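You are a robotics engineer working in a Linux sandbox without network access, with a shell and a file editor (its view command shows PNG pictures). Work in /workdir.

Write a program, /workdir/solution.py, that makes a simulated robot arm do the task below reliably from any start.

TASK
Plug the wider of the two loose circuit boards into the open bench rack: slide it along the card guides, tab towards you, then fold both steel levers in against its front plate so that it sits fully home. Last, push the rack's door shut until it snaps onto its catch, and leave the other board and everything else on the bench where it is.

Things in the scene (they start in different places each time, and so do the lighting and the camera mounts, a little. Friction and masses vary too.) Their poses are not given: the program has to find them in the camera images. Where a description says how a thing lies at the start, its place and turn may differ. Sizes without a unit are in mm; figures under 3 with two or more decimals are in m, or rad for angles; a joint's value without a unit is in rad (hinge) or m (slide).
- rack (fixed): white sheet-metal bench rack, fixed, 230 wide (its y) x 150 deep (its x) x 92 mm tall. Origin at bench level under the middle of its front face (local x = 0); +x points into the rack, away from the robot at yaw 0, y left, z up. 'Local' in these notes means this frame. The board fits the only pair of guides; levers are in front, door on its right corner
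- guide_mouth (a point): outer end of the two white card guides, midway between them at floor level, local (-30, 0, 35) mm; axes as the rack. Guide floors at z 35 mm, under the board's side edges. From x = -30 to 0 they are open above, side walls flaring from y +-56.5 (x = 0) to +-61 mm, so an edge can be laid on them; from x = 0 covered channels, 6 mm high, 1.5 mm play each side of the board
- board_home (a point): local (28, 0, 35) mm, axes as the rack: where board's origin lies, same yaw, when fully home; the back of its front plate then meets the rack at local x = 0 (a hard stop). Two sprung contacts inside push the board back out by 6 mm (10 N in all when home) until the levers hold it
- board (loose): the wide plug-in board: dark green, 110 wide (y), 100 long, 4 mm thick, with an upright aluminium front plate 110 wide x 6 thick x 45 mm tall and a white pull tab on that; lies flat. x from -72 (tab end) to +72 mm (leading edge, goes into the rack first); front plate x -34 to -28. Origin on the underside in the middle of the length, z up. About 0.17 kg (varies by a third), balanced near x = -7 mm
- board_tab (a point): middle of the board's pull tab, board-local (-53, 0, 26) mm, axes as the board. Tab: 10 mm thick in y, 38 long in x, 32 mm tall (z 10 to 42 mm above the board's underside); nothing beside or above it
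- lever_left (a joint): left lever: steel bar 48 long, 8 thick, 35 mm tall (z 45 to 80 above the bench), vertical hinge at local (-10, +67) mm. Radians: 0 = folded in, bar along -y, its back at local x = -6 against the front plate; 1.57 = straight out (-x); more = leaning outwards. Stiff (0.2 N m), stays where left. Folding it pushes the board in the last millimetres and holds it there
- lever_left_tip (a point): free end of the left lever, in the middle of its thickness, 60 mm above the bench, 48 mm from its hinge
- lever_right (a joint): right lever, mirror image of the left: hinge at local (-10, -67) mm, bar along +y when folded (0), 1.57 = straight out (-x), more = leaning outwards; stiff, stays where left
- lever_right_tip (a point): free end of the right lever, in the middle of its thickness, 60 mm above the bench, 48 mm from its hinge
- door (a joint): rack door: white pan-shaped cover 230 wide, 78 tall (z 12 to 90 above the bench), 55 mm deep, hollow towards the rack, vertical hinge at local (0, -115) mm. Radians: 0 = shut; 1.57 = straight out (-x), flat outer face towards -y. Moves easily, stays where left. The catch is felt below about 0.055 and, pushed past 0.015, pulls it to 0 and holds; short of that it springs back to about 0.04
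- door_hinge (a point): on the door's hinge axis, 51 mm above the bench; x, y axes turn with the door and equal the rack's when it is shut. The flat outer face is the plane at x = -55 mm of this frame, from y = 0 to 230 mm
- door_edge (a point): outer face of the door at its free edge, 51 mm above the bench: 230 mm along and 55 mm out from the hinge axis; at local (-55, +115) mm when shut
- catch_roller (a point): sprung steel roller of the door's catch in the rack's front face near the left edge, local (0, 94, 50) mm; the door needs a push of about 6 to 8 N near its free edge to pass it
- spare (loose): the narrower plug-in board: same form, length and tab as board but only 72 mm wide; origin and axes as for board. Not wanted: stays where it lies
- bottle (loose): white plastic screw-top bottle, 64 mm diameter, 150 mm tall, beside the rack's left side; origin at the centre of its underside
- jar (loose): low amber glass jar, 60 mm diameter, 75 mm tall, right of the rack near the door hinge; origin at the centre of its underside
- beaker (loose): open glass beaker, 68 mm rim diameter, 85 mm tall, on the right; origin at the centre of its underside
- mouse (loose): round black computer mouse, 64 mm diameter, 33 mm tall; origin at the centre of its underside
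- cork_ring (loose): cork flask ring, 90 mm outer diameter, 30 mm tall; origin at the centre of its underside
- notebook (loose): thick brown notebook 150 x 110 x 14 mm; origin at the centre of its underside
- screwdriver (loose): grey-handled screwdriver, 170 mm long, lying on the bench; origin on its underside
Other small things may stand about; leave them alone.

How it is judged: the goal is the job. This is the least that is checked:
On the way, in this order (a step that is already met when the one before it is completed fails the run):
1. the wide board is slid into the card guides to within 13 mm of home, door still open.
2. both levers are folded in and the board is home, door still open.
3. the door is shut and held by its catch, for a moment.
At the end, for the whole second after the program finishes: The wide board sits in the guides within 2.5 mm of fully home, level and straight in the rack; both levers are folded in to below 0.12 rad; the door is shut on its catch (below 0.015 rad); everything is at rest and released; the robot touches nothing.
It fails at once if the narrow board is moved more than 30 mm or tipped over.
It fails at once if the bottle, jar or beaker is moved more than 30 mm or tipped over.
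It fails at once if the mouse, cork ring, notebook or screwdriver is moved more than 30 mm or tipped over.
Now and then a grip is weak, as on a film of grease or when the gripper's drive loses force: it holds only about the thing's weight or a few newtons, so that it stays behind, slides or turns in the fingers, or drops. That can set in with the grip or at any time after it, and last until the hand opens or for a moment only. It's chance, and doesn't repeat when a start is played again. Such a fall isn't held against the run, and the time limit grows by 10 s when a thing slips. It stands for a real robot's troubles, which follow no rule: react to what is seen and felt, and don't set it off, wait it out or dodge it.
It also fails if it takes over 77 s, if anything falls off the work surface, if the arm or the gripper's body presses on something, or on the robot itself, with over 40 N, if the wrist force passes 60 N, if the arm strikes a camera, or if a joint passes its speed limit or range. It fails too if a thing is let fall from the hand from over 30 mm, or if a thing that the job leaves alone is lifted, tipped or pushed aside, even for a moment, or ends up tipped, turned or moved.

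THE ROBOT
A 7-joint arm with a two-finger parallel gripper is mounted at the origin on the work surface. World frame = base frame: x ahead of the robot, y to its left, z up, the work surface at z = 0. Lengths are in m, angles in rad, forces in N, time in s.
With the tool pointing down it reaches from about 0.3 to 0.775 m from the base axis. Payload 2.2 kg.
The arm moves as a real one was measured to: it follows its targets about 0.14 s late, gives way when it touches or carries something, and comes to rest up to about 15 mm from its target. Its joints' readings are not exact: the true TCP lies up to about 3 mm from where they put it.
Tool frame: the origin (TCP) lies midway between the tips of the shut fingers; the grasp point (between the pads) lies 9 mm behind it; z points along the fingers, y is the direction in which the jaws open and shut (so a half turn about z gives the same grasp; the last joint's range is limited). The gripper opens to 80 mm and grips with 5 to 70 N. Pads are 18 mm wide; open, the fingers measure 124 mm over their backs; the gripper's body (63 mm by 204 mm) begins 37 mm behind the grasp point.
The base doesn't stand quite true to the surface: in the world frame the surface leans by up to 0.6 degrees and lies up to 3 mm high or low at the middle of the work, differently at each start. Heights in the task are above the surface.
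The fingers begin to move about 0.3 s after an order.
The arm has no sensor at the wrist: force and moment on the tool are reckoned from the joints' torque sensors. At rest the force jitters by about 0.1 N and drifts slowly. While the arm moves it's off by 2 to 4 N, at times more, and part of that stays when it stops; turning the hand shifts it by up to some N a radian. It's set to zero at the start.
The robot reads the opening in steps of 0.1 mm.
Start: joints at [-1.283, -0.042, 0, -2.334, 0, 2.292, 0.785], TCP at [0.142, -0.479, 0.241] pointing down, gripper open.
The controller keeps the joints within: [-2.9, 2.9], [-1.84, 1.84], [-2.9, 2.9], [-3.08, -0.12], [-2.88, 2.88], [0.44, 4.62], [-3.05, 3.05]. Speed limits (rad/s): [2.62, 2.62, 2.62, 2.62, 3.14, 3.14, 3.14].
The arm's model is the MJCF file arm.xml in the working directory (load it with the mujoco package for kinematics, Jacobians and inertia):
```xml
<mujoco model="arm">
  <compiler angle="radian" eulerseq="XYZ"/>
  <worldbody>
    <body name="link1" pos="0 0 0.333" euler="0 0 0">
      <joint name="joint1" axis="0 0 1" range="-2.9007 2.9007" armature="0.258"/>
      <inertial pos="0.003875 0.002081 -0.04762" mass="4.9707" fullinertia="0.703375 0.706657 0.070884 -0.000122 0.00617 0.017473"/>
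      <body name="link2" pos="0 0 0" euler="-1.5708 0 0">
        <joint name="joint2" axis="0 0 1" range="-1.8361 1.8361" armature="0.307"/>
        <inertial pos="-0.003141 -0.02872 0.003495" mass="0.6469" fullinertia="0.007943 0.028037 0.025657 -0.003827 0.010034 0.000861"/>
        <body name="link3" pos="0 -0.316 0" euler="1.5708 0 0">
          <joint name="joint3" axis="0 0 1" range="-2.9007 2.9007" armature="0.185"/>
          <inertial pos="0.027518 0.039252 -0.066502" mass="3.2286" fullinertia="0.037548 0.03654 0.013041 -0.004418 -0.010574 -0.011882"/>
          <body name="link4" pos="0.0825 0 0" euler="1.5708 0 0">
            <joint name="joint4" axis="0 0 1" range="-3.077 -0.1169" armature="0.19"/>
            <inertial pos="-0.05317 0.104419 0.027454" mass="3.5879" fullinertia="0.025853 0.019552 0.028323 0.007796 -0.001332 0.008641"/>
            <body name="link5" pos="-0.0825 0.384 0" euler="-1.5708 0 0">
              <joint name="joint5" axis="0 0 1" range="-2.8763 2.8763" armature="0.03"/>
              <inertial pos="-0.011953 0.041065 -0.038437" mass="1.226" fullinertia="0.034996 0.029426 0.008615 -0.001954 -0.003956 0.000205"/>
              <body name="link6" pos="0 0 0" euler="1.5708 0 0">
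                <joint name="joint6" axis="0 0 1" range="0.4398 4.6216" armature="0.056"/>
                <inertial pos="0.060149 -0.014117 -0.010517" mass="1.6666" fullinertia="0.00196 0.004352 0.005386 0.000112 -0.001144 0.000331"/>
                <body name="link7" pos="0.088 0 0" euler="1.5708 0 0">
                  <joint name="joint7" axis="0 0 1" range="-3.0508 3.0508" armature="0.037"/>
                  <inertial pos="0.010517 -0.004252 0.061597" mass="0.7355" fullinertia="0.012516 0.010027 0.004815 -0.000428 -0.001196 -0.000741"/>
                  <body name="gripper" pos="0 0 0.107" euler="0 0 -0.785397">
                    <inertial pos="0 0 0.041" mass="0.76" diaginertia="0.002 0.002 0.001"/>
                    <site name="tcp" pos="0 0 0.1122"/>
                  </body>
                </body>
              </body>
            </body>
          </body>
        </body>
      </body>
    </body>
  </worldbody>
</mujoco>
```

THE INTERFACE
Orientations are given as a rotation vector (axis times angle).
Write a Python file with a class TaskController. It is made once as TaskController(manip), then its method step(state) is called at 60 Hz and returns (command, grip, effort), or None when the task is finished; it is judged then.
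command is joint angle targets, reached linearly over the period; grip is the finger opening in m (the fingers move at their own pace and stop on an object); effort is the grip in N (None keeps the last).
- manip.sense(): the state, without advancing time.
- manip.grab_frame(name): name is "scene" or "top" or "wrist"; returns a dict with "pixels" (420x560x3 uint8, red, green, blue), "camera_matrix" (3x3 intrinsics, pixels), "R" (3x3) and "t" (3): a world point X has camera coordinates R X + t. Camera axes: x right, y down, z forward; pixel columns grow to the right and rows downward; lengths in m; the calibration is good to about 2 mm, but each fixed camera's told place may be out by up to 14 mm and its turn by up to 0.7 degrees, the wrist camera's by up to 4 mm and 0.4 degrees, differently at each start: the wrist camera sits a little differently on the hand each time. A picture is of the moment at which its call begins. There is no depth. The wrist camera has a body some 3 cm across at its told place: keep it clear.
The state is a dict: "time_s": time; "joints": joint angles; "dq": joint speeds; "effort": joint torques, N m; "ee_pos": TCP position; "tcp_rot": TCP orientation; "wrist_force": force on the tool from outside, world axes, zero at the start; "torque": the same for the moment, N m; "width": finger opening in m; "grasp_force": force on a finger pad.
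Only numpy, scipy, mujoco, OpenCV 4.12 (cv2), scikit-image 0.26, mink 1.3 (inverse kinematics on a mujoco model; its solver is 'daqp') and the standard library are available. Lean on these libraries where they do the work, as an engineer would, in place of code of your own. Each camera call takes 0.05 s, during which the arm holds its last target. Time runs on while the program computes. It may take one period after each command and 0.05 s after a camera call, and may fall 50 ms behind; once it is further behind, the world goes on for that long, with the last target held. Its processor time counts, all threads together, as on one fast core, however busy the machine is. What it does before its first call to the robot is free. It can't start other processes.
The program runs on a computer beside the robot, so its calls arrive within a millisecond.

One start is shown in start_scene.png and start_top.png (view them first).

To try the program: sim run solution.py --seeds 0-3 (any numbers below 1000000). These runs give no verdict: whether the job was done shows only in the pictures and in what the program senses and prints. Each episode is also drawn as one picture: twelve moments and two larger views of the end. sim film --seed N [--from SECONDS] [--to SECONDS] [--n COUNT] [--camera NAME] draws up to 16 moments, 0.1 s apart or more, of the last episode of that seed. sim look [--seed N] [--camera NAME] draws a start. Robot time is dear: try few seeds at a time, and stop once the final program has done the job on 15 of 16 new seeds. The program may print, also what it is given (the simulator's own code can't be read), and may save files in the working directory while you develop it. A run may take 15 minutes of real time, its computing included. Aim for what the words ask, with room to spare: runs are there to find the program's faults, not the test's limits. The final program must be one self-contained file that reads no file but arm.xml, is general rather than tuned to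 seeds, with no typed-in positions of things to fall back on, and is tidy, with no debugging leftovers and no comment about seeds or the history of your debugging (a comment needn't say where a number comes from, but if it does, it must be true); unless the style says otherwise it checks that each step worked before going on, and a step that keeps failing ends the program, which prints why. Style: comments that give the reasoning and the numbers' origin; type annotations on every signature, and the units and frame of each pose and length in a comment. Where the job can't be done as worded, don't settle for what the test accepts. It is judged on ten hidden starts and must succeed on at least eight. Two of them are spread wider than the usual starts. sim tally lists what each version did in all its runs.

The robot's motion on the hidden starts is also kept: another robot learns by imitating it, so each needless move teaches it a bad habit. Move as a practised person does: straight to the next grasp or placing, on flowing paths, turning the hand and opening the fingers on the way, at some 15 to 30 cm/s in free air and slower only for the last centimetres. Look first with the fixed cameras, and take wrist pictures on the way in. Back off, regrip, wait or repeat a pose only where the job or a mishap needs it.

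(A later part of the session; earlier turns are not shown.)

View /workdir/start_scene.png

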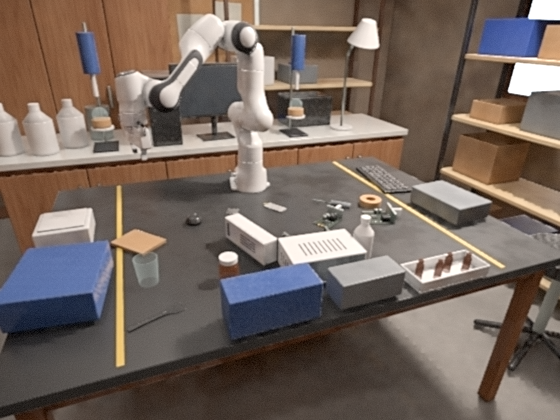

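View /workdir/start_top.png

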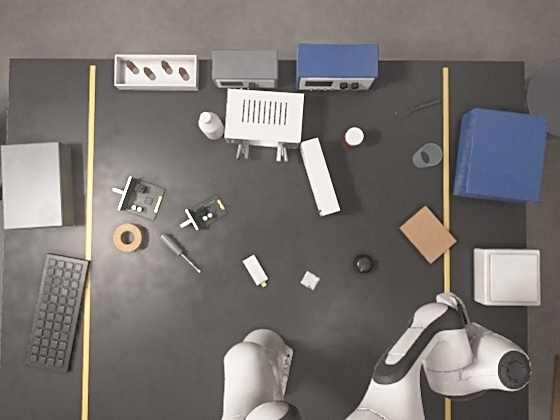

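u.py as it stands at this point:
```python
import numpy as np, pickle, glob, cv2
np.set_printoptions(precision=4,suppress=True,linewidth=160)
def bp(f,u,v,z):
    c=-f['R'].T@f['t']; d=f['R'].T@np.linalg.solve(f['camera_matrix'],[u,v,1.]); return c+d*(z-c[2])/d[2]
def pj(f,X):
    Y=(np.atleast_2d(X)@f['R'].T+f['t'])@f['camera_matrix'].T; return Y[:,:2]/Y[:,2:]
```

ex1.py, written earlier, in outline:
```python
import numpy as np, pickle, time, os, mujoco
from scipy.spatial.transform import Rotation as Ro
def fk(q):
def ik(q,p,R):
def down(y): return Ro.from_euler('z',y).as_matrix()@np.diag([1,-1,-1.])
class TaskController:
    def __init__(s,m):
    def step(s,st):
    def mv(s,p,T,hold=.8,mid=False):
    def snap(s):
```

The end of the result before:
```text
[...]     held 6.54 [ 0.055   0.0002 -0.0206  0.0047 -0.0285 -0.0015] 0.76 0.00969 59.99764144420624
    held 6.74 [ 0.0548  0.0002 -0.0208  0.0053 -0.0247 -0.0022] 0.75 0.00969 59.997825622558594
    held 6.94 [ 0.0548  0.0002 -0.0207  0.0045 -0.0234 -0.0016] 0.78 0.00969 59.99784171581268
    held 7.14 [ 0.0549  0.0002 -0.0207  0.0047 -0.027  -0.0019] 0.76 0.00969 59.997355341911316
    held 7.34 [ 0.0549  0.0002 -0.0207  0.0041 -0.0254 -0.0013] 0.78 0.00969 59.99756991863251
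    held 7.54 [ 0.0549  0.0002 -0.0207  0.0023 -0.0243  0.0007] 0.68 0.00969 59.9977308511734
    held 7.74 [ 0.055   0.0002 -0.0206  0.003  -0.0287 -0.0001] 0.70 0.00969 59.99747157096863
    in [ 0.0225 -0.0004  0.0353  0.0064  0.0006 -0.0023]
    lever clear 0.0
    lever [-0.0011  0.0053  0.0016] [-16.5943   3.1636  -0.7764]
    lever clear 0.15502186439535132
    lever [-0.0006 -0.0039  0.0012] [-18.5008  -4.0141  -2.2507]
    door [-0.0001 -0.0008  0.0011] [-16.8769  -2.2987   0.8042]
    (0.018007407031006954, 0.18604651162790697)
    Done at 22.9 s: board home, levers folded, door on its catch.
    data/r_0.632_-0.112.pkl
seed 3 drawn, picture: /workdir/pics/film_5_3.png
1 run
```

View /workdir/pics/film_5_3.png

```bash
cd /workdir; cat > an.py <<'E'
from u import *
from vis import *
import sys
log,fr,inf=pickle.load(open(sys.argv[1],'rb'))
def hand(st):
    T=np.eye(4);T[:3,:3]=Rotation.from_rotvec(st['tcp_rot']).as_matrix();T[:3,3]=st['ee_pos'];return T@FLIP
def view(f): return View(f).moved(transform(hand(f['st'])[:3,:3]@inf['shift']))
def draw(im,v,e,c=(0,0,255),s=2):
    for p in v.project(e.points): cv2.circle(im,(int((p[0]+.5)*s),int((p[1]+.5)*s)),1,c,-1)
if __name__=='__main__':
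    import ex1
    Ri=np.linalg.inv(transform(inf['rack']));a,b,n=map(float,sys.argv[2:5])
    for st,c,g,sm,pl,bias in log[::int(n)]:
        if not a<=st['time_s']<=b: continue
        H=hand(st);p,R=ex1.fk(pl)
        print('%.2f'%st['time_s'],(apply(Ri,H[:3,3])*1e3).round(1),'e',(Ri[:3,:3]@(H[:3,3]-p)*1e3).round(1),(Ri[:3,:3]@Rotation.from_matrix((H@FLIP)[:3,:3]@R.T).as_rotvec()*1e3).round(0),'F',(Ri[:3,:3]@st['wrist_force']).round(1),'w %.1f %.0f'%(st['width']*1e3,st['grasp_force']))
E
python an.py data/r_0.632_-0.112.pkl 0 30 8
cat > sh.py <<'E'
from an import *
o=[]
T=transform(inf['rack'])
for i in map(int,sys.argv[2:]):
    f=fr[i];v=view(f);im=cv2.resize(f['pixels'][:,:,::-1],None,fx=2,fy=2,interpolation=cv2.INTER_CUBIC)
    draw(im,v,RACK.moved(T));draw(im,v,DOOR.moved(T@door_frame(0)),(255,0,0))
    if f['st']['grasp_force']>3: draw(im,v,BOARD.moved(hand(f['st'])@inf['held']),(0,255,255))
    cv2.putText(im,'%d %.2f'%(i,f['st']['time_s']),(5,830),0,1,(0,255,0),2);o.append(im)
if len(o)%2:o.append(o[0]*0)
cv2.imwrite('m.png',np.vstack([np.hstack(o[i:i+2]) for i in range(0,len(o),2)]))
E
python sh.py data/r_0.632_-0.112.pkl 3 5 -2 -1
```

View /workdir/m.png

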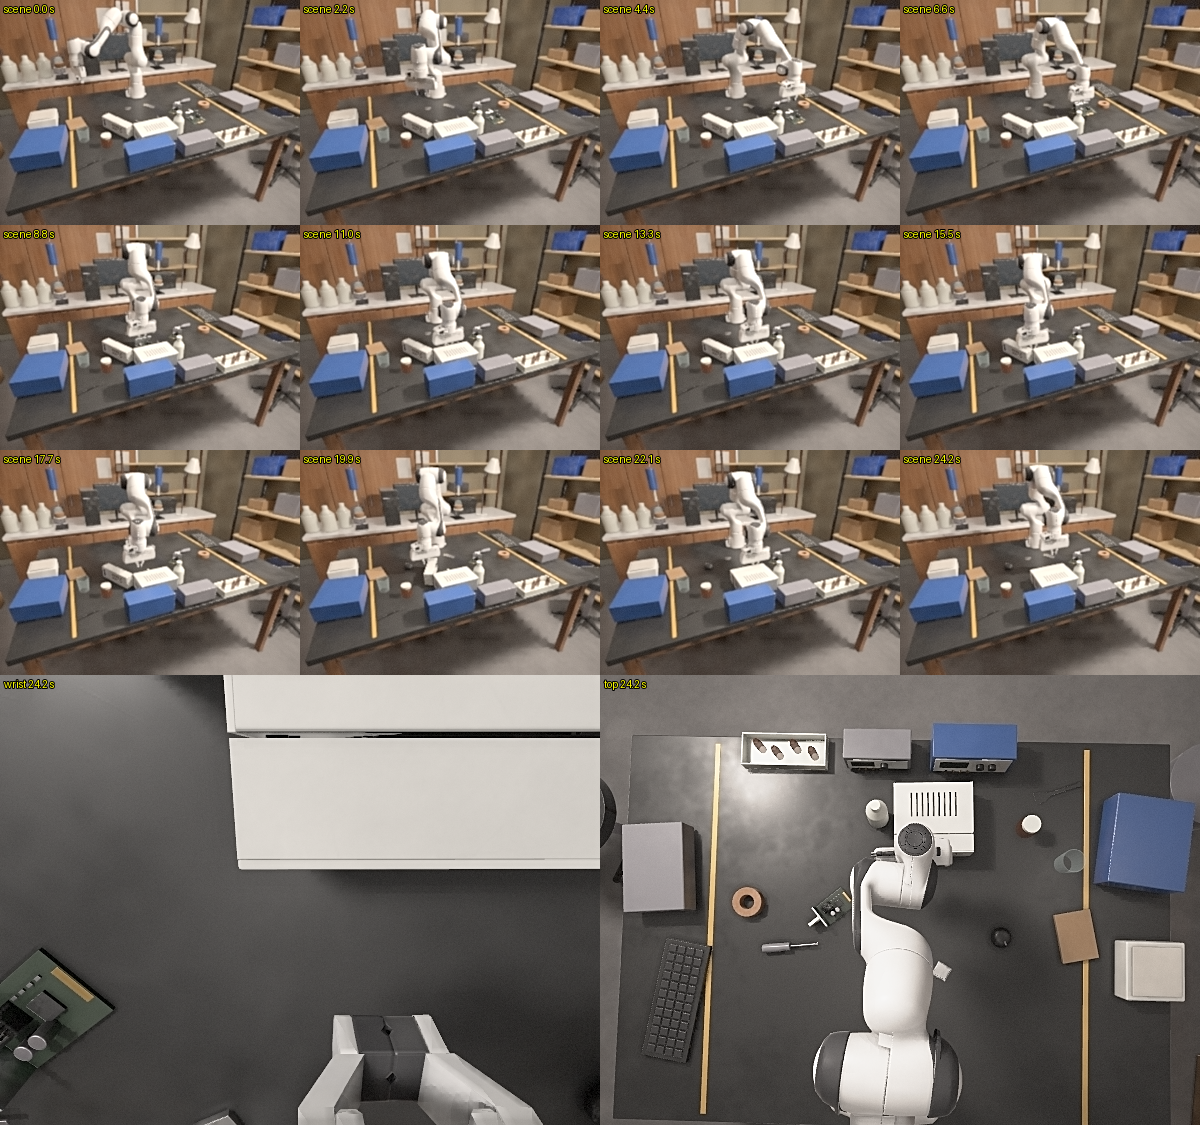

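```text
0.31 [-501.4 -350.5  243.4] e [-0. -0.  0.] [-0.  0. -0.] F [-0.1  0.2  0.2] w 80.5 0
0.44 [-500.5 -350.3  243.4] e [-0.7 -0.2 -0.1] [ 0.  0. -0.] F [-0.9 -0.4 -1.2] w 80.5 0
0.57 [-486.5 -346.3  243.2] e [-2.  -0.9 -0.6] [1. 0. 0.] F [-3.3 -2.9 -1. ] w 80.5 0
0.71 [-454.3 -335.6  243.2] e [-0.5  0.  -1.6] [1. 0. 1.] F [-0.3 -2.2 -2.6] w 74.4 0
0.84 [-420.6 -323.5  243.7] e [ 0.4  0.9 -1.8] [1. 0. 1.] F [-0.6 -0.8 -2.4] w 61.5 0
0.97 [-389.1 -312.3  244.8] e [-0.5 -0.1 -1.3] [1. 0. 0.] F [-0.9 -0.6 -2.3] w 48.1 0
1.11 [-357.4 -299.9  245.6] e [-0.9 -0.8 -0.8] [ 1.  0. -0.] F [ 1.4 -1.4 -2.1] w 35.2 0
1.29 [-313.  -279.2  245.9] e [ 0.3 -0.  -0.6] [0. 0. 1.] F [ 0.1 -0.4 -2.5] w 32.0 0
1.43 [-282.5 -262.9  245.7] e [ 0.1  0.2 -0.5] [ 0.  0. -0.] F [-0.4 -1.2 -1.5] w 32.0 0
1.56 [-253.  -246.   245.4] e [-0.4 -0.3 -0.3] [ 0.  0. -0.] F [-1.5  0.2 -2. ] w 32.0 0
1.69 [-223.8 -227.2  244.6] e [-0.2 -0.3 -0.1] [ 0.  0. -0.] F [-0.8 -0.4 -1.3] w 32.0 0
1.82 [-195.5 -206.4  243.2] e [ 0.1 -0.  -0.2] [ 0. -0. -0.] F [-1.9  0.1 -1.5] w 32.0 0
2.01 [-159.2 -175.3  240.7] e [ 0.4  0.1 -0.2] [-0. -0.  1.] F [-1.1 -0.5 -3.5] w 32.0 0
2.14 [-135.2 -151.1  238.4] e [ 0.2 -0.3 -0.2] [-0. -1.  0.] F [-1.5 -1.7 -1.2] w 32.0 0
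2.27 [-113.1 -124.9  235.6] e [ 0.2 -0.6 -0.2] [-1. -2.  2.] F [-1.  -2.1 -2.1] w 32.0 0
2.41 [-93.2 -96.3 232.2] e [ 0.3 -0.2 -0.2] [-0. -1.  3.] F [ 0.3 -0.7 -1.5] w 32.0 0
2.59 [-70.6 -54.4 227. ] e [0.1 0.3 0. ] [1. 2. 2.] F [-1.3 -0.4 -2.9] w 32.0 0
2.77 [-53.5 -10.7 220.9] e [-0.   0.2  0.3] [ 1.  2. -1.] F [ 1.  -0.7 -1.1] w 32.0 0
2.96 [-42.   35.  213.6] e [0.2 0.2 0.2] [ 1.  2. -3.] F [ 0.9 -0.6 -2.8] w 32.0 0
3.09 [-36.8  68.7 208.2] e [0.8 0.1 0.4] [ 0.  1. -3.] F [-1.2 -3.1 -2.9] w 32.0 0
3.23 [-35.1 102.6 202. ] e [ 0.6 -0.1  0.1] [ 0.  1. -2.] F [-1.7 -2.8 -2.7] w 32.0 0
3.36 [-36.3 136.8 195.8] e [ 0.1  0.  -0. ] [0. 1. 1.] F [ 0.1 -2.2 -1.4] w 32.0 0
3.49 [-39.7 170.7 189.7] e [-0.1  0.   0.3] [0. 0. 1.] F [-0.8 -2.1 -1. ] w 32.0 0
3.62 [-45.  204.3 183.5] e [-0.1  0.   0.4] [0. 0. 0.] F [-2.1 -3.2 -3.3] w 32.0 0
3.81 [-55.3 250.  174.1] e [-0.1  0.1  0.3] [0. 0. 0.] F [-1.2  0.3 -1. ] w 32.0 0
3.99 [-69. 293. 161.] e [ 0.1 -0.2  0.6] [0. 0. 2.] F [ 0.3 -2.1 -1.5] w 32.0 0
4.17 [-84.6 334.6 143.7] e [-0.3 -0.5 -0.1] [ 0.  1. -1.] F [-0.5 -0.2 -1.5] w 32.0 0
4.41 [-99.  372.1 116.6] e [-2.   2.5  1.3] [ 0. -0.  1.] F [-2.4  0.9 -1.2] w 32.0 0
4.59 [-98.4 369.7  83.1] e [-0.9 -1.2  0.2] [-2. -1. -3.] F [-0.3 -2.5 -0.9] w 32.0 0
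4.78 [-97.2 369.8  52. ] e [ 0.3 -1.1 -0.8] [-2. -1. -3.] F [-2.2 -0.6 -3.2] w 32.0 0
4.91 [-96.8 369.9  37.8] e [ 0.8 -1.  -1.2] [-3. -1. -4.] F [-2.5 -0.5 -2.9] w 32.0 0
5.04 [-96.8 369.8  28.9] e [ 0.8 -1.   0.5] [-2. -2. -4.] F [-0.3 -1.  -2.1] w 32.0 0
5.17 [-97.3 370.   21.6] e [ 0.3 -0.8  0.7] [-2. -2. -4.] F [-1.1 -0.3 -4.5] w 32.0 0
5.31 [-98.  370.4  19.5] e [-0.4 -0.4  0.2] [-2. -1. -3.] F [-1.6  0.6 -2.4] w 29.8 0
5.44 [-98.1 370.7  19.5] e [-0.5 -0.1  0.2] [-2. -1. -2.] F [-1.3 -0.1 -2.3] w 18.0 0
5.62 [-98.1 370.7  19.5] e [-0.5 -0.1  0.2] [-2. -1. -2.] F [-0.6 -0.1 -2.9] w 9.7 60
5.81 [-98.  370.9  20.9] e [-0.4  0.  -2.8] [-2. -0. -1.] F [-0.  -0.8 -3.1] w 9.7 60
5.99 [-95.9 372.1  37.4] e [ 1.7  1.2 -4.3] [-1. -1. -0.] F [-2.5  0.3 -4.9] w 9.7 60
6.12 [-94.9 372.6  61.1] e [ 2.6  1.7 -0.7] [-0. -3. -0.] F [-2.1 -0.4 -4.1] w 9.7 60
6.31 [-101.4  364.1   86.6] e [2.4 3.2 4. ] [-0. -2.  9.] F [-0.4  3.  -1.6] w 9.7 60
6.49 [-123.   327.7   84.4] e [ 0.1 -1.5 -0.7] [-2.  3.  6.] F [-2.2 -1.1 -4.2] w 9.7 60
6.67 [-142.6  293.    83.3] e [ 0.4 -1.1 -1.9] [-2.  2.  4.] F [-1.8 -0.6 -3.1] w 9.7 60
6.86 [-161.2  259.6   85.8] e [0.6 1.2 0.5] [-1. -0.  4.] F [-1.3  1.  -4.3] w 9.7 60
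7.04 [-179.5  222.1   86. ] e [-0.2  0.   0.7] [-1. -1.  3.] F [-1.7 -2.3 -4.2] w 9.7 60
7.22 [-195.5  184.7   85.2] e [-0.4 -0.3  0. ] [-1. -0.  2.] F [ 0.1 -0.9 -4.3] w 9.7 60
7.41 [-209.2  147.7   84.9] e [-0.1  0.5 -0. ] [-1. -0.  3.] F [-1.3 -0.2 -4.6] w 9.7 60
7.59 [-220.7  109.2   84.5] e [-0.1  0.7  0.2] [-1. -0.  2.] F [-0.9 -0.3 -2.9] w 9.7 60
7.72 [-227.1   80.8   83.7] e [-0.4  0.9  0.3] [ 0. -0.  1.] F [-2.5 -2.3 -4.2] w 9.7 60
7.91 [-231.5   41.5   82.9] e [-1.6  1.4  2. ] [ 2. -5. -1.] F [-2.3 -1.3 -3.6] w 9.7 60
8.04 [-225.5   15.4   79.2] e [-2.   1.4  2.6] [ 3. -5. -3.] F [-2.9 -1.5 -2.9] w 9.7 60
8.18 [-209.4    1.4   72.4] e [-0.7 -0.1  1.2] [ 4. -4. -4.] F [-1.3 -3.5 -4.3] w 9.7 60
8.31 [-194.4   -0.4   67.1] e [ 0.1 -0.4 -0.9] [ 5. -2. -3.] F [-1.7 -1.8 -2.5] w 9.7 60
8.44 [-181.8   -0.6   64.4] e [-0.4 -0.5 -1.2] [ 4. -1. -4.] F [-3.1 -0.3 -3.8] w 9.7 60
8.57 [-168.8    0.1   63. ] e [ 0.   0.1 -0.2] [ 4. -1. -2.] F [ 0.4  0.2 -4.9] w 9.7 60
8.71 [-158.8    1.    62. ] e [0.6 1.  0.5] [ 4. -1. -1.] F [-2.2  0.4 -2.7] w 9.7 60
8.84 [-152.4    1.2   60.6] e [0.3 1.2 0.4] [ 4. -1. -0.] F [-2.1 -0.3 -3.7] w 9.7 60
8.97 [-145.6    0.6   59.6] e [0.4 0.6 0.6] [ 4. -3. -1.] F [-0.3 -0.4 -2.3] w 9.7 60
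9.11 [-138.6    0.3   59.6] e [0.9 0.3 1.5] [ 3. -4. -1.] F [-2.  -0.5 -2.6] w 9.7 60
9.24 [-132.1    0.4   59.5] e [0.8 0.4 1.8] [ 3. -4.  1.] F [-3.  -1.1 -1. ] w 9.7 60
9.38 [-125.6    0.3   59.2] e [0.6 0.4 1.5] [ 2. -4.  2.] F [-3.3 -0.8 -3.2] w 9.7 60
9.51 [-118.7    0.2   59. ] e [0.5 0.2 1.4] [ 2. -4.  2.] F [-1.1 -0.9 -1.1] w 9.7 60
9.64 [-109.8    0.2   58.8] e [0.2 0.2 1.3] [ 1. -4.  2.] F [-2.7  0.5 -2.8] w 9.7 60
9.78 [-98.    0.2  58.6] e [0.3 0.3 1.1] [ 0. -4.  2.] F [-2.6  0.  -2.3] w 9.7 60
9.91 [-85.8   0.2  58.3] e [0.6 0.2 0.9] [-0. -4.  2.] F [-3.  -1.1 -1.5] w 9.7 60
10.04 [-73.7  -0.1  58.1] e [ 0.6 -0.   0.8] [-1. -4.  3.] F [-2.9  0.9 -1.9] w 9.7 60
10.18 [-61.7  -0.2  57.9] e [ 0.6 -0.2  0.6] [-2. -4.  3.] F [-2.  -1.7 -1.7] w 9.7 60
10.31 [-49.9  -0.3  57.6] e [ 1.  -0.3  0.4] [-3. -4.  4.] F [-3.1 -0.2 -2.7] w 9.7 60
10.44 [-40.7  -0.4  57.5] e [ 1.4 -0.4  0.3] [-3. -4.  5.] F [-4.8  0.  -1.2] w 9.7 60
10.57 [-34.   -0.7  57.6] e [ 1.5 -0.7  0.4] [-3. -5.  6.] F [-2.9  0.2 -2.1] w 9.7 60
10.71 [-31.9  -0.7  57.5] e [-0.  -0.7  0.3] [-2.  0.  6.] F [-5.9 -1.5  0.1] w 9.7 60
10.84 [-31.9  -0.8  57.5] e [-0.5 -0.7  0.3] [-2.  1.  6.] F [-6.  -1.2 -0. ] w 9.7 60
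10.97 [-31.9  -0.8  57.5] e [-0.5 -0.7  0.3] [-2.  1.  6.] F [-5.9 -1.3  0.1] w 9.7 60
11.11 [-31.9  -0.8  57.5] e [-0.5 -0.7  0.3] [-2.  1.  6.] F [-6.  -1.3  0.3] w 9.7 60
11.24 [-31.6  -0.8  57.7] e [-0.3 -0.7  0.3] [-2.  0.  6.] F [-1.9 -1.6 -2.2] w 18.9 0
11.38 [-30.1  -1.1  61.3] e [ 1.2 -1.1 -1.5] [-3. -2.  6.] F [-1.7 -0.4 -3. ] w 23.7 0
11.51 [-28.1  -1.6  77.4] e [ 3.3 -1.7 -2.4] [-5. -3.  5.] F [-0.2 -1.3 -2.2] w 24.0 0
11.64 [-29.5   3.6  95.2] e [ 2.5 -2.4 -0.4] [-5.  0.  5.] F [-0.8 -2.8 -0.5] w 24.0 0
11.78 [-34.5  26.6 100.1] e [ 0.4 -1.   0.1] [-5.  3.  4.] F [-1.9 -2.5 -1. ] w 22.8 0
11.91 [-39.1  58.   99. ] e [-0.5  1.5 -1. ] [-5.  3.  5.] F [-0.6 -0.1 -3.6] w 11.5 0
12.04 [-42.6  85.5  98.6] e [-0.5  1.2 -0.6] [-3.  2.  3.] F [-2.7  0.1 -1.1] w 1.2 0
12.18 [-44.9 100.7  92.2] e [-0.7  0.4  1.4] [-2.  1.  1.] F [-0.1 -0.   1. ] w 0.4 0
12.31 [-45.9 101.3  76.1] e [-1.3 -1.   1.8] [-2.  0. -1.] F [-1.9 -1.4 -2.6] w 0.4 0
12.44 [-47.1  98.4  63.3] e [-1.7  0.1 -0.4] [-3.  1. -0.] F [-2.2  0.8 -3.2] w 0.4 0
12.57 [-48.6  92.1  61.8] e [-0.1  2.7 -0.2] [-2.  0.  1.] F [ 1.2  6.3 -3.2] w 0.4 2
12.71 [-49.8  84.1  62. ] e [ 2.3  4.7 -0. ] [-2. -4.  3.] F [-1.   5.7 -1.8] w 0.4 3
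12.84 [-50.3  74.7  62.2] e [2.9 5.6 0.2] [-2. -5.  6.] F [-1.7  8.6 -0.2] w 0.4 4
12.97 [-49.8  64.8  63.2] e [1.4 6.1 1.2] [-2. -5.  5.] F [-3.   6.3 -2.9] w 0.4 3
13.11 [-46.7  54.8  63.9] e [-0.3  5.4  1.9] [-2. -3.  4.] F [-5.8  4.3 -0.6] w 0.4 3
13.24 [-40.4  46.3  63.8] e [-1.2  4.5  1.8] [-2. -2.  3.] F [-6.8  3.  -1.3] w 0.4 3
13.38 [-33.   41.5  63.3] e [-2.7  4.8  1.3] [-1.  2.  2.] F [-5.7  3.8 -1. ] w 0.4 4
13.51 [-25.9  39.6  63.4] e [-2.6  5.2  1.4] [-1.  2.  0.] F [-8.5  3.5  0.5] w 0.4 4
13.64 [-24.2  39.3  63.6] e [-3.6  5.3  1.6] [-1.  6. -0.] F [-14.2   4.4  -1.6] w 0.4 7
13.78 [-24.1  39.3  63.6] e [-4.1  5.3  1.6] [-0.  5. -1.] F [-16.5   3.7  -0.9] w 0.4 8
13.91 [-24.1  39.3  63.6] e [-4.   5.3  1.6] [-0.  5. -1.] F [-16.3   3.9  -0.8] w 0.4 8
14.04 [-24.3  39.3  63.5] e [-2.5  5.3  1.5] [-0.  5. -1.] F [-14.5   3.8   0.4] w 0.4 7
14.18 [-24.7  39.1  63.4] e [1.3 5.1 0.9] [-2. -3. -1.] F [-4.7  2.4 -2.6] w 0.4 2
14.31 [-26.3  36.3  68.4] e [ 4.1  2.3 -1.4] [-3. -8. -4.] F [-1.3 -0.6 -4.5] w 0.4 0
14.44 [-31.6  33.   84.7] e [ 1.8  0.3 -2.5] [-1. -1. -3.] F [-2.5  0.9 -3.2] w 0.4 0
14.57 [-35.6  20.   99.1] e [-0.2  0.9  0.6] [-1.  0.  1.] F [-3.8  1.1 -1.2] w 0.4 0
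14.71 [-38.5  -7.6 101. ] e [-1.6  0.6  1. ] [-1. -0.  1.] F [-2.6 -0.8 -2. ] w 0.4 0
14.84 [-40.5 -37.2 100.5] e [-2.3  0.2  0.5] [-1.  0.  0.] F [-1.4 -0.1 -2. ] w 0.4 0
14.97 [-40.9 -66.1 100.7] e [-1.4  0.7  0.7] [-1.  0.  0.] F [-3.2 -0.3 -0.9] w 0.4 0
15.11 [-41.3 -93.3  99.2] e [-0.7 -0.1  1. ] [-1.  0.  0.] F [ 0.7 -1.6  0.3] w 0.4 0
15.24 [ -42.2 -106.7   88.2] e [-1.  -1.8  1.2] [-0.  2. -1.] F [-2.5 -2.   0.3] w 0.4 0
15.38 [ -42.  -105.5   69.9] e [-0.6 -0.3 -0.8] [2. 1. 1.] F [-1.1 -1.2 -2.6] w 0.4 0
15.51 [ -42.7 -100.3   60.7] e [ 0.6 -0.5 -2. ] [ 4.  0. -1.] F [ 0.1 -1.  -3.4] w 0.4 0
15.64 [-45.2 -93.   61.1] e [ 2.3 -2.3 -0.9] [ 3. -4. -2.] F [ 1.8 -5.1 -0.6] w 0.4 2
15.78 [-47.9 -85.3  62. ] e [ 3.8 -4.3  0. ] [ 1. -8. -3.] F [ 2.1 -8.5 -1.5] w 0.4 3
15.91 [-48.7 -76.6  62.5] e [ 4.5 -6.   0.5] [  0. -11.  -6.] F [-1.  -9.4 -0.6] w 0.4 4
16.04 [-48.2 -67.5  62.8] e [ 3.5 -7.3  0.8] [  1. -10.  -6.] F [-4.5 -9.8 -1.7] w 0.4 4
16.18 [-45.2 -57.7  62.8] e [ 2.1 -7.   0.8] [ 1. -9. -6.] F [-4.4 -7.8 -0.5] w 0.4 3
16.31 [-40.8 -47.6  63. ] e [-0.4 -4.8  1. ] [ 2. -5. -4.] F [-5.1 -6.2 -1.3] w 0.4 3
16.44 [-33.1 -40.5  63. ] e [-1.4 -3.2  1. ] [ 3. -3. -3.] F [-8.4 -4.4 -0.4] w 0.4 3
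16.57 [-26.  -38.3  63. ] e [-1.9 -3.8  1. ] [ 4. -1. -2.] F [-8.6 -2.3 -2.2] w 0.4 4
16.71 [-23.8 -38.   63.1] e [-3.  -4.   1.1] [ 5.  2. -1.] F [-16.5  -3.3  -1.8] w 0.4 7
16.84 [-23.6 -37.9  63.2] e [-3.5 -3.9  1.2] [ 5.  2. -1.] F [-18.2  -3.4  -2.2] w 0.4 7
16.98 [-23.6 -37.9  63.2] e [-3.6 -3.9  1.2] [ 5.  2. -1.] F [-18.3  -3.4  -2.1] w 0.4 7
17.11 [-23.7 -37.9  63.1] e [-2.3 -3.9  1.1] [ 5.  1. -1.] F [-17.3  -3.4   0.9] w 0.4 7
17.24 [-24.1 -37.8  62.9] e [ 1.3 -3.8  0.7] [ 3. -5. -1.] F [-6.3 -1.8 -2. ] w 0.4 2
17.38 [-25.3 -36.   66.6] e [ 4.6 -2.  -1.6] [ 3. -9.  1.] F [-2.1  0.6 -3. ] w 0.4 0
17.51 [-30.2 -34.6  82.1] e [ 3.2  0.3 -3.2] [ 5. -3.  1.] F [ 0.2 -1.2 -4.1] w 0.4 0
17.64 [-37.3 -43.6 101.1] e [ 1.9  3.6 -0.6] [ 5. -1. -1.] F [ 0.1  1.2 -2. ] w 0.4 0
17.77 [-48.8 -73.6 112.1] e [0.4 2.1 1.3] [ 3. -1. -1.] F [-1.7 -0.6 -2.7] w 0.4 0
17.91 [ -61.8 -108.4  114.6] e [-1.5 -0.3  0.5] [ 2. -1. -2.] F [-1.5 -0.7 -1.4] w 0.4 0
18.04 [ -73.  -140.   114.5] e [-1.6  0.9  0.1] [ 2. -1. -1.] F [-1.7 -2.6 -1.6] w 0.4 0
18.18 [ -82.7 -171.4  115. ] e [-0.1  2.3  0.5] [ 2. -1. -0.] F [-0.4 -2.5 -1.6] w 0.4 0
18.31 [ -93.3 -204.7  115.2] e [0.4 1.9 0.5] [ 1. -1.  0.] F [-1.  -0.5 -2.4] w 0.4 0
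18.44 [-105.  -238.8  114.9] e [-0.2  0.5  0.1] [ 1. -1. -1.] F [-1.6 -0.1 -2.6] w 0.4 0
18.57 [-115.1 -267.7  111.9] e [-1.  -1.2  0.6] [ 1. -1. -1.] F [-2.7 -1.  -1.7] w 0.4 0
18.71 [-118.5 -277.3   97.2] e [-1.2 -1.2  1. ] [ 3.  1. -1.] F [-1.5 -1.1 -1.1] w 0.4 0
18.84 [-118.5 -275.9   76.4] e [-0.4 -0.6 -0.8] [3. 1. 1.] F [-1.8  0.5 -2.2] w 0.4 0
18.98 [-121.5 -270.1   66.6] e [ 0.4 -2.  -2.1] [ 2. -0. -1.] F [-1.3 -2.2 -3. ] w 0.4 0
19.11 [-129.6 -257.6   67.1] e [ 2.1 -2.6 -0.9] [ 1. -2. -2.] F [-1.  -1.2 -0.6] w 0.4 0
19.24 [-145.1 -239.2   68. ] e [ 2.3 -2.3 -0. ] [ 1. -2. -2.] F [-1.4 -1.4 -0. ] w 0.4 0
19.38 [-162.3 -214.7   68.1] e [ 1.2 -1.2  0.1] [ 1. -1. -1.] F [-1.2 -2.8 -1.9] w 0.4 0
19.51 [-176.  -187.7   68.1] e [ 0.4 -0.3  0.1] [ 1. -1. -1.] F [-1.  -2.1 -2.8] w 0.4 0
19.64 [-185.7 -160.    68.2] e [-0.1 -0.3  0.2] [ 1. -1. -1.] F [-0.8 -2.1 -1. ] w 0.4 0
19.77 [-191.1 -131.5   68.2] e [-0.6 -0.6  0.2] [ 1. -1. -2.] F [-1.  -3.5 -1.5] w 0.4 0
19.91 [-191.7 -102.4   68.1] e [-0.8 -0.6  0.1] [ 1. -1. -2.] F [-3.3 -0.1 -2. ] w 0.4 0
20.04 [-187.6  -73.3   68. ] e [-1.  -0.4  0. ] [ 1. -1. -2.] F [-2.7 -2.5 -3. ] w 0.4 0
20.18 [-179.1  -45.4   68. ] e [-1.2 -0.4 -0. ] [ 1. -0. -2.] F [-2.7 -2.  -0.6] w 0.4 0
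20.31 [-167.   -19.1   68.7] e [-2.  -0.2  0.7] [ 0. -2. -1.] F [-4.9 -1.1 -1.6] w 0.4 0
20.44 [-151.1    4.4   69.7] e [-2.4  0.1  1.7] [-0. -2. -1.] F [-0.9 -1.  -3.4] w 0.4 0
20.57 [-133.6   22.7   69.6] e [-1.6  0.4  1.6] [ 0. -1. -1.] F [-1.6 -1.3 -1.6] w 0.4 0
20.71 [-117.9   35.5   68.5] e [-1.   0.5  0.5] [ 0. -0. -0.] F [-2.6 -1.6 -1. ] w 0.4 0
20.84 [-104.9   44.3   67.6] e [-0.6  0.5 -0.4] [0. 0. 0.] F [-1.9 -1.7 -1.9] w 0.4 0
20.98 [-94.3  50.3  67.5] e [-0.3  0.5 -0.5] [0. 1. 0.] F [-2.1 -0.8 -3.3] w 0.4 0
21.11 [-85.6  54.8  67.7] e [-0.3  0.5 -0.3] [0. 0. 0.] F [-2.9 -0.2 -2. ] w 0.4 0
21.24 [-77.6  58.2  68. ] e [ 0.4  0.6 -0. ] [-0. -1.  0.] F [-3.2 -1.9 -1.3] w 0.4 0
21.38 [-73.7  59.6  68.3] e [-2.1 -0.4  0.3] [-0.  7.  2.] F [-8.  -3.9 -2.6] w 0.4 4
21.51 [-73.2  59.7  68.4] e [-6.9 -1.8  0.4] [ 0. 13.  3.] F [-16.7  -3.3   0.8] w 0.4 8
21.64 [-70.2  60.6  68.6] e [-7.9 -2.   0.6] [-0. 13.  5.] F [-12.6  -1.1  -4.9] w 0.4 5
21.77 [-64.1  62.2  69.1] e [-3.  -0.8  1.1] [-1. 10.  5.] F [-17.1  -1.2  -1.6] w 0.4 8
21.91 [-64.1  62.2  69.1] e [-3.  -0.8  1.1] [-1. 10.  5.] F [-16.5  -1.    0.3] w 0.4 8
22.04 [-64.1  62.2  68.9] e [-1.6 -0.8  0.9] [-2.  7.  5.] F [-13.2  -1.5   0.3] w 0.4 7
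22.18 [-64.4  62.2  68.7] e [ 3.8 -0.8  0.6] [-3. -7.  5.] F [-3.1 -3.1 -2.5] w 0.5 1
22.31 [-67.5  62.7  72.4] e [ 7.6 -0.3 -1.6] [ -4. -11.   5.] F [-0.1 -0.2 -2.1] w 0.4 0
22.44 [-76.   63.8  90.3] e [ 4.1  0.8 -3.9] [-2. -0.  5.] F [-1.2 -0.9 -3.5] w 0.4 0
22.57 [-81.9  64.6 118.3] e [ 2.4  1.6 -2. ] [-2.  0.  5.] F [-2.  -2.1 -1.5] w 0.4 0
22.71 [-86.3  65.1 142.4] e [1.5 2.1 0.3] [-3. -0.  4.] F [-0.9  0.1 -0.3] w 0.4 0
22.84 [-88.5  64.6 150.2] e [0.4 1.6 0.5] [-2.  1.  3.] F [-1.8  1.2 -2.3] w 0.4 0
```

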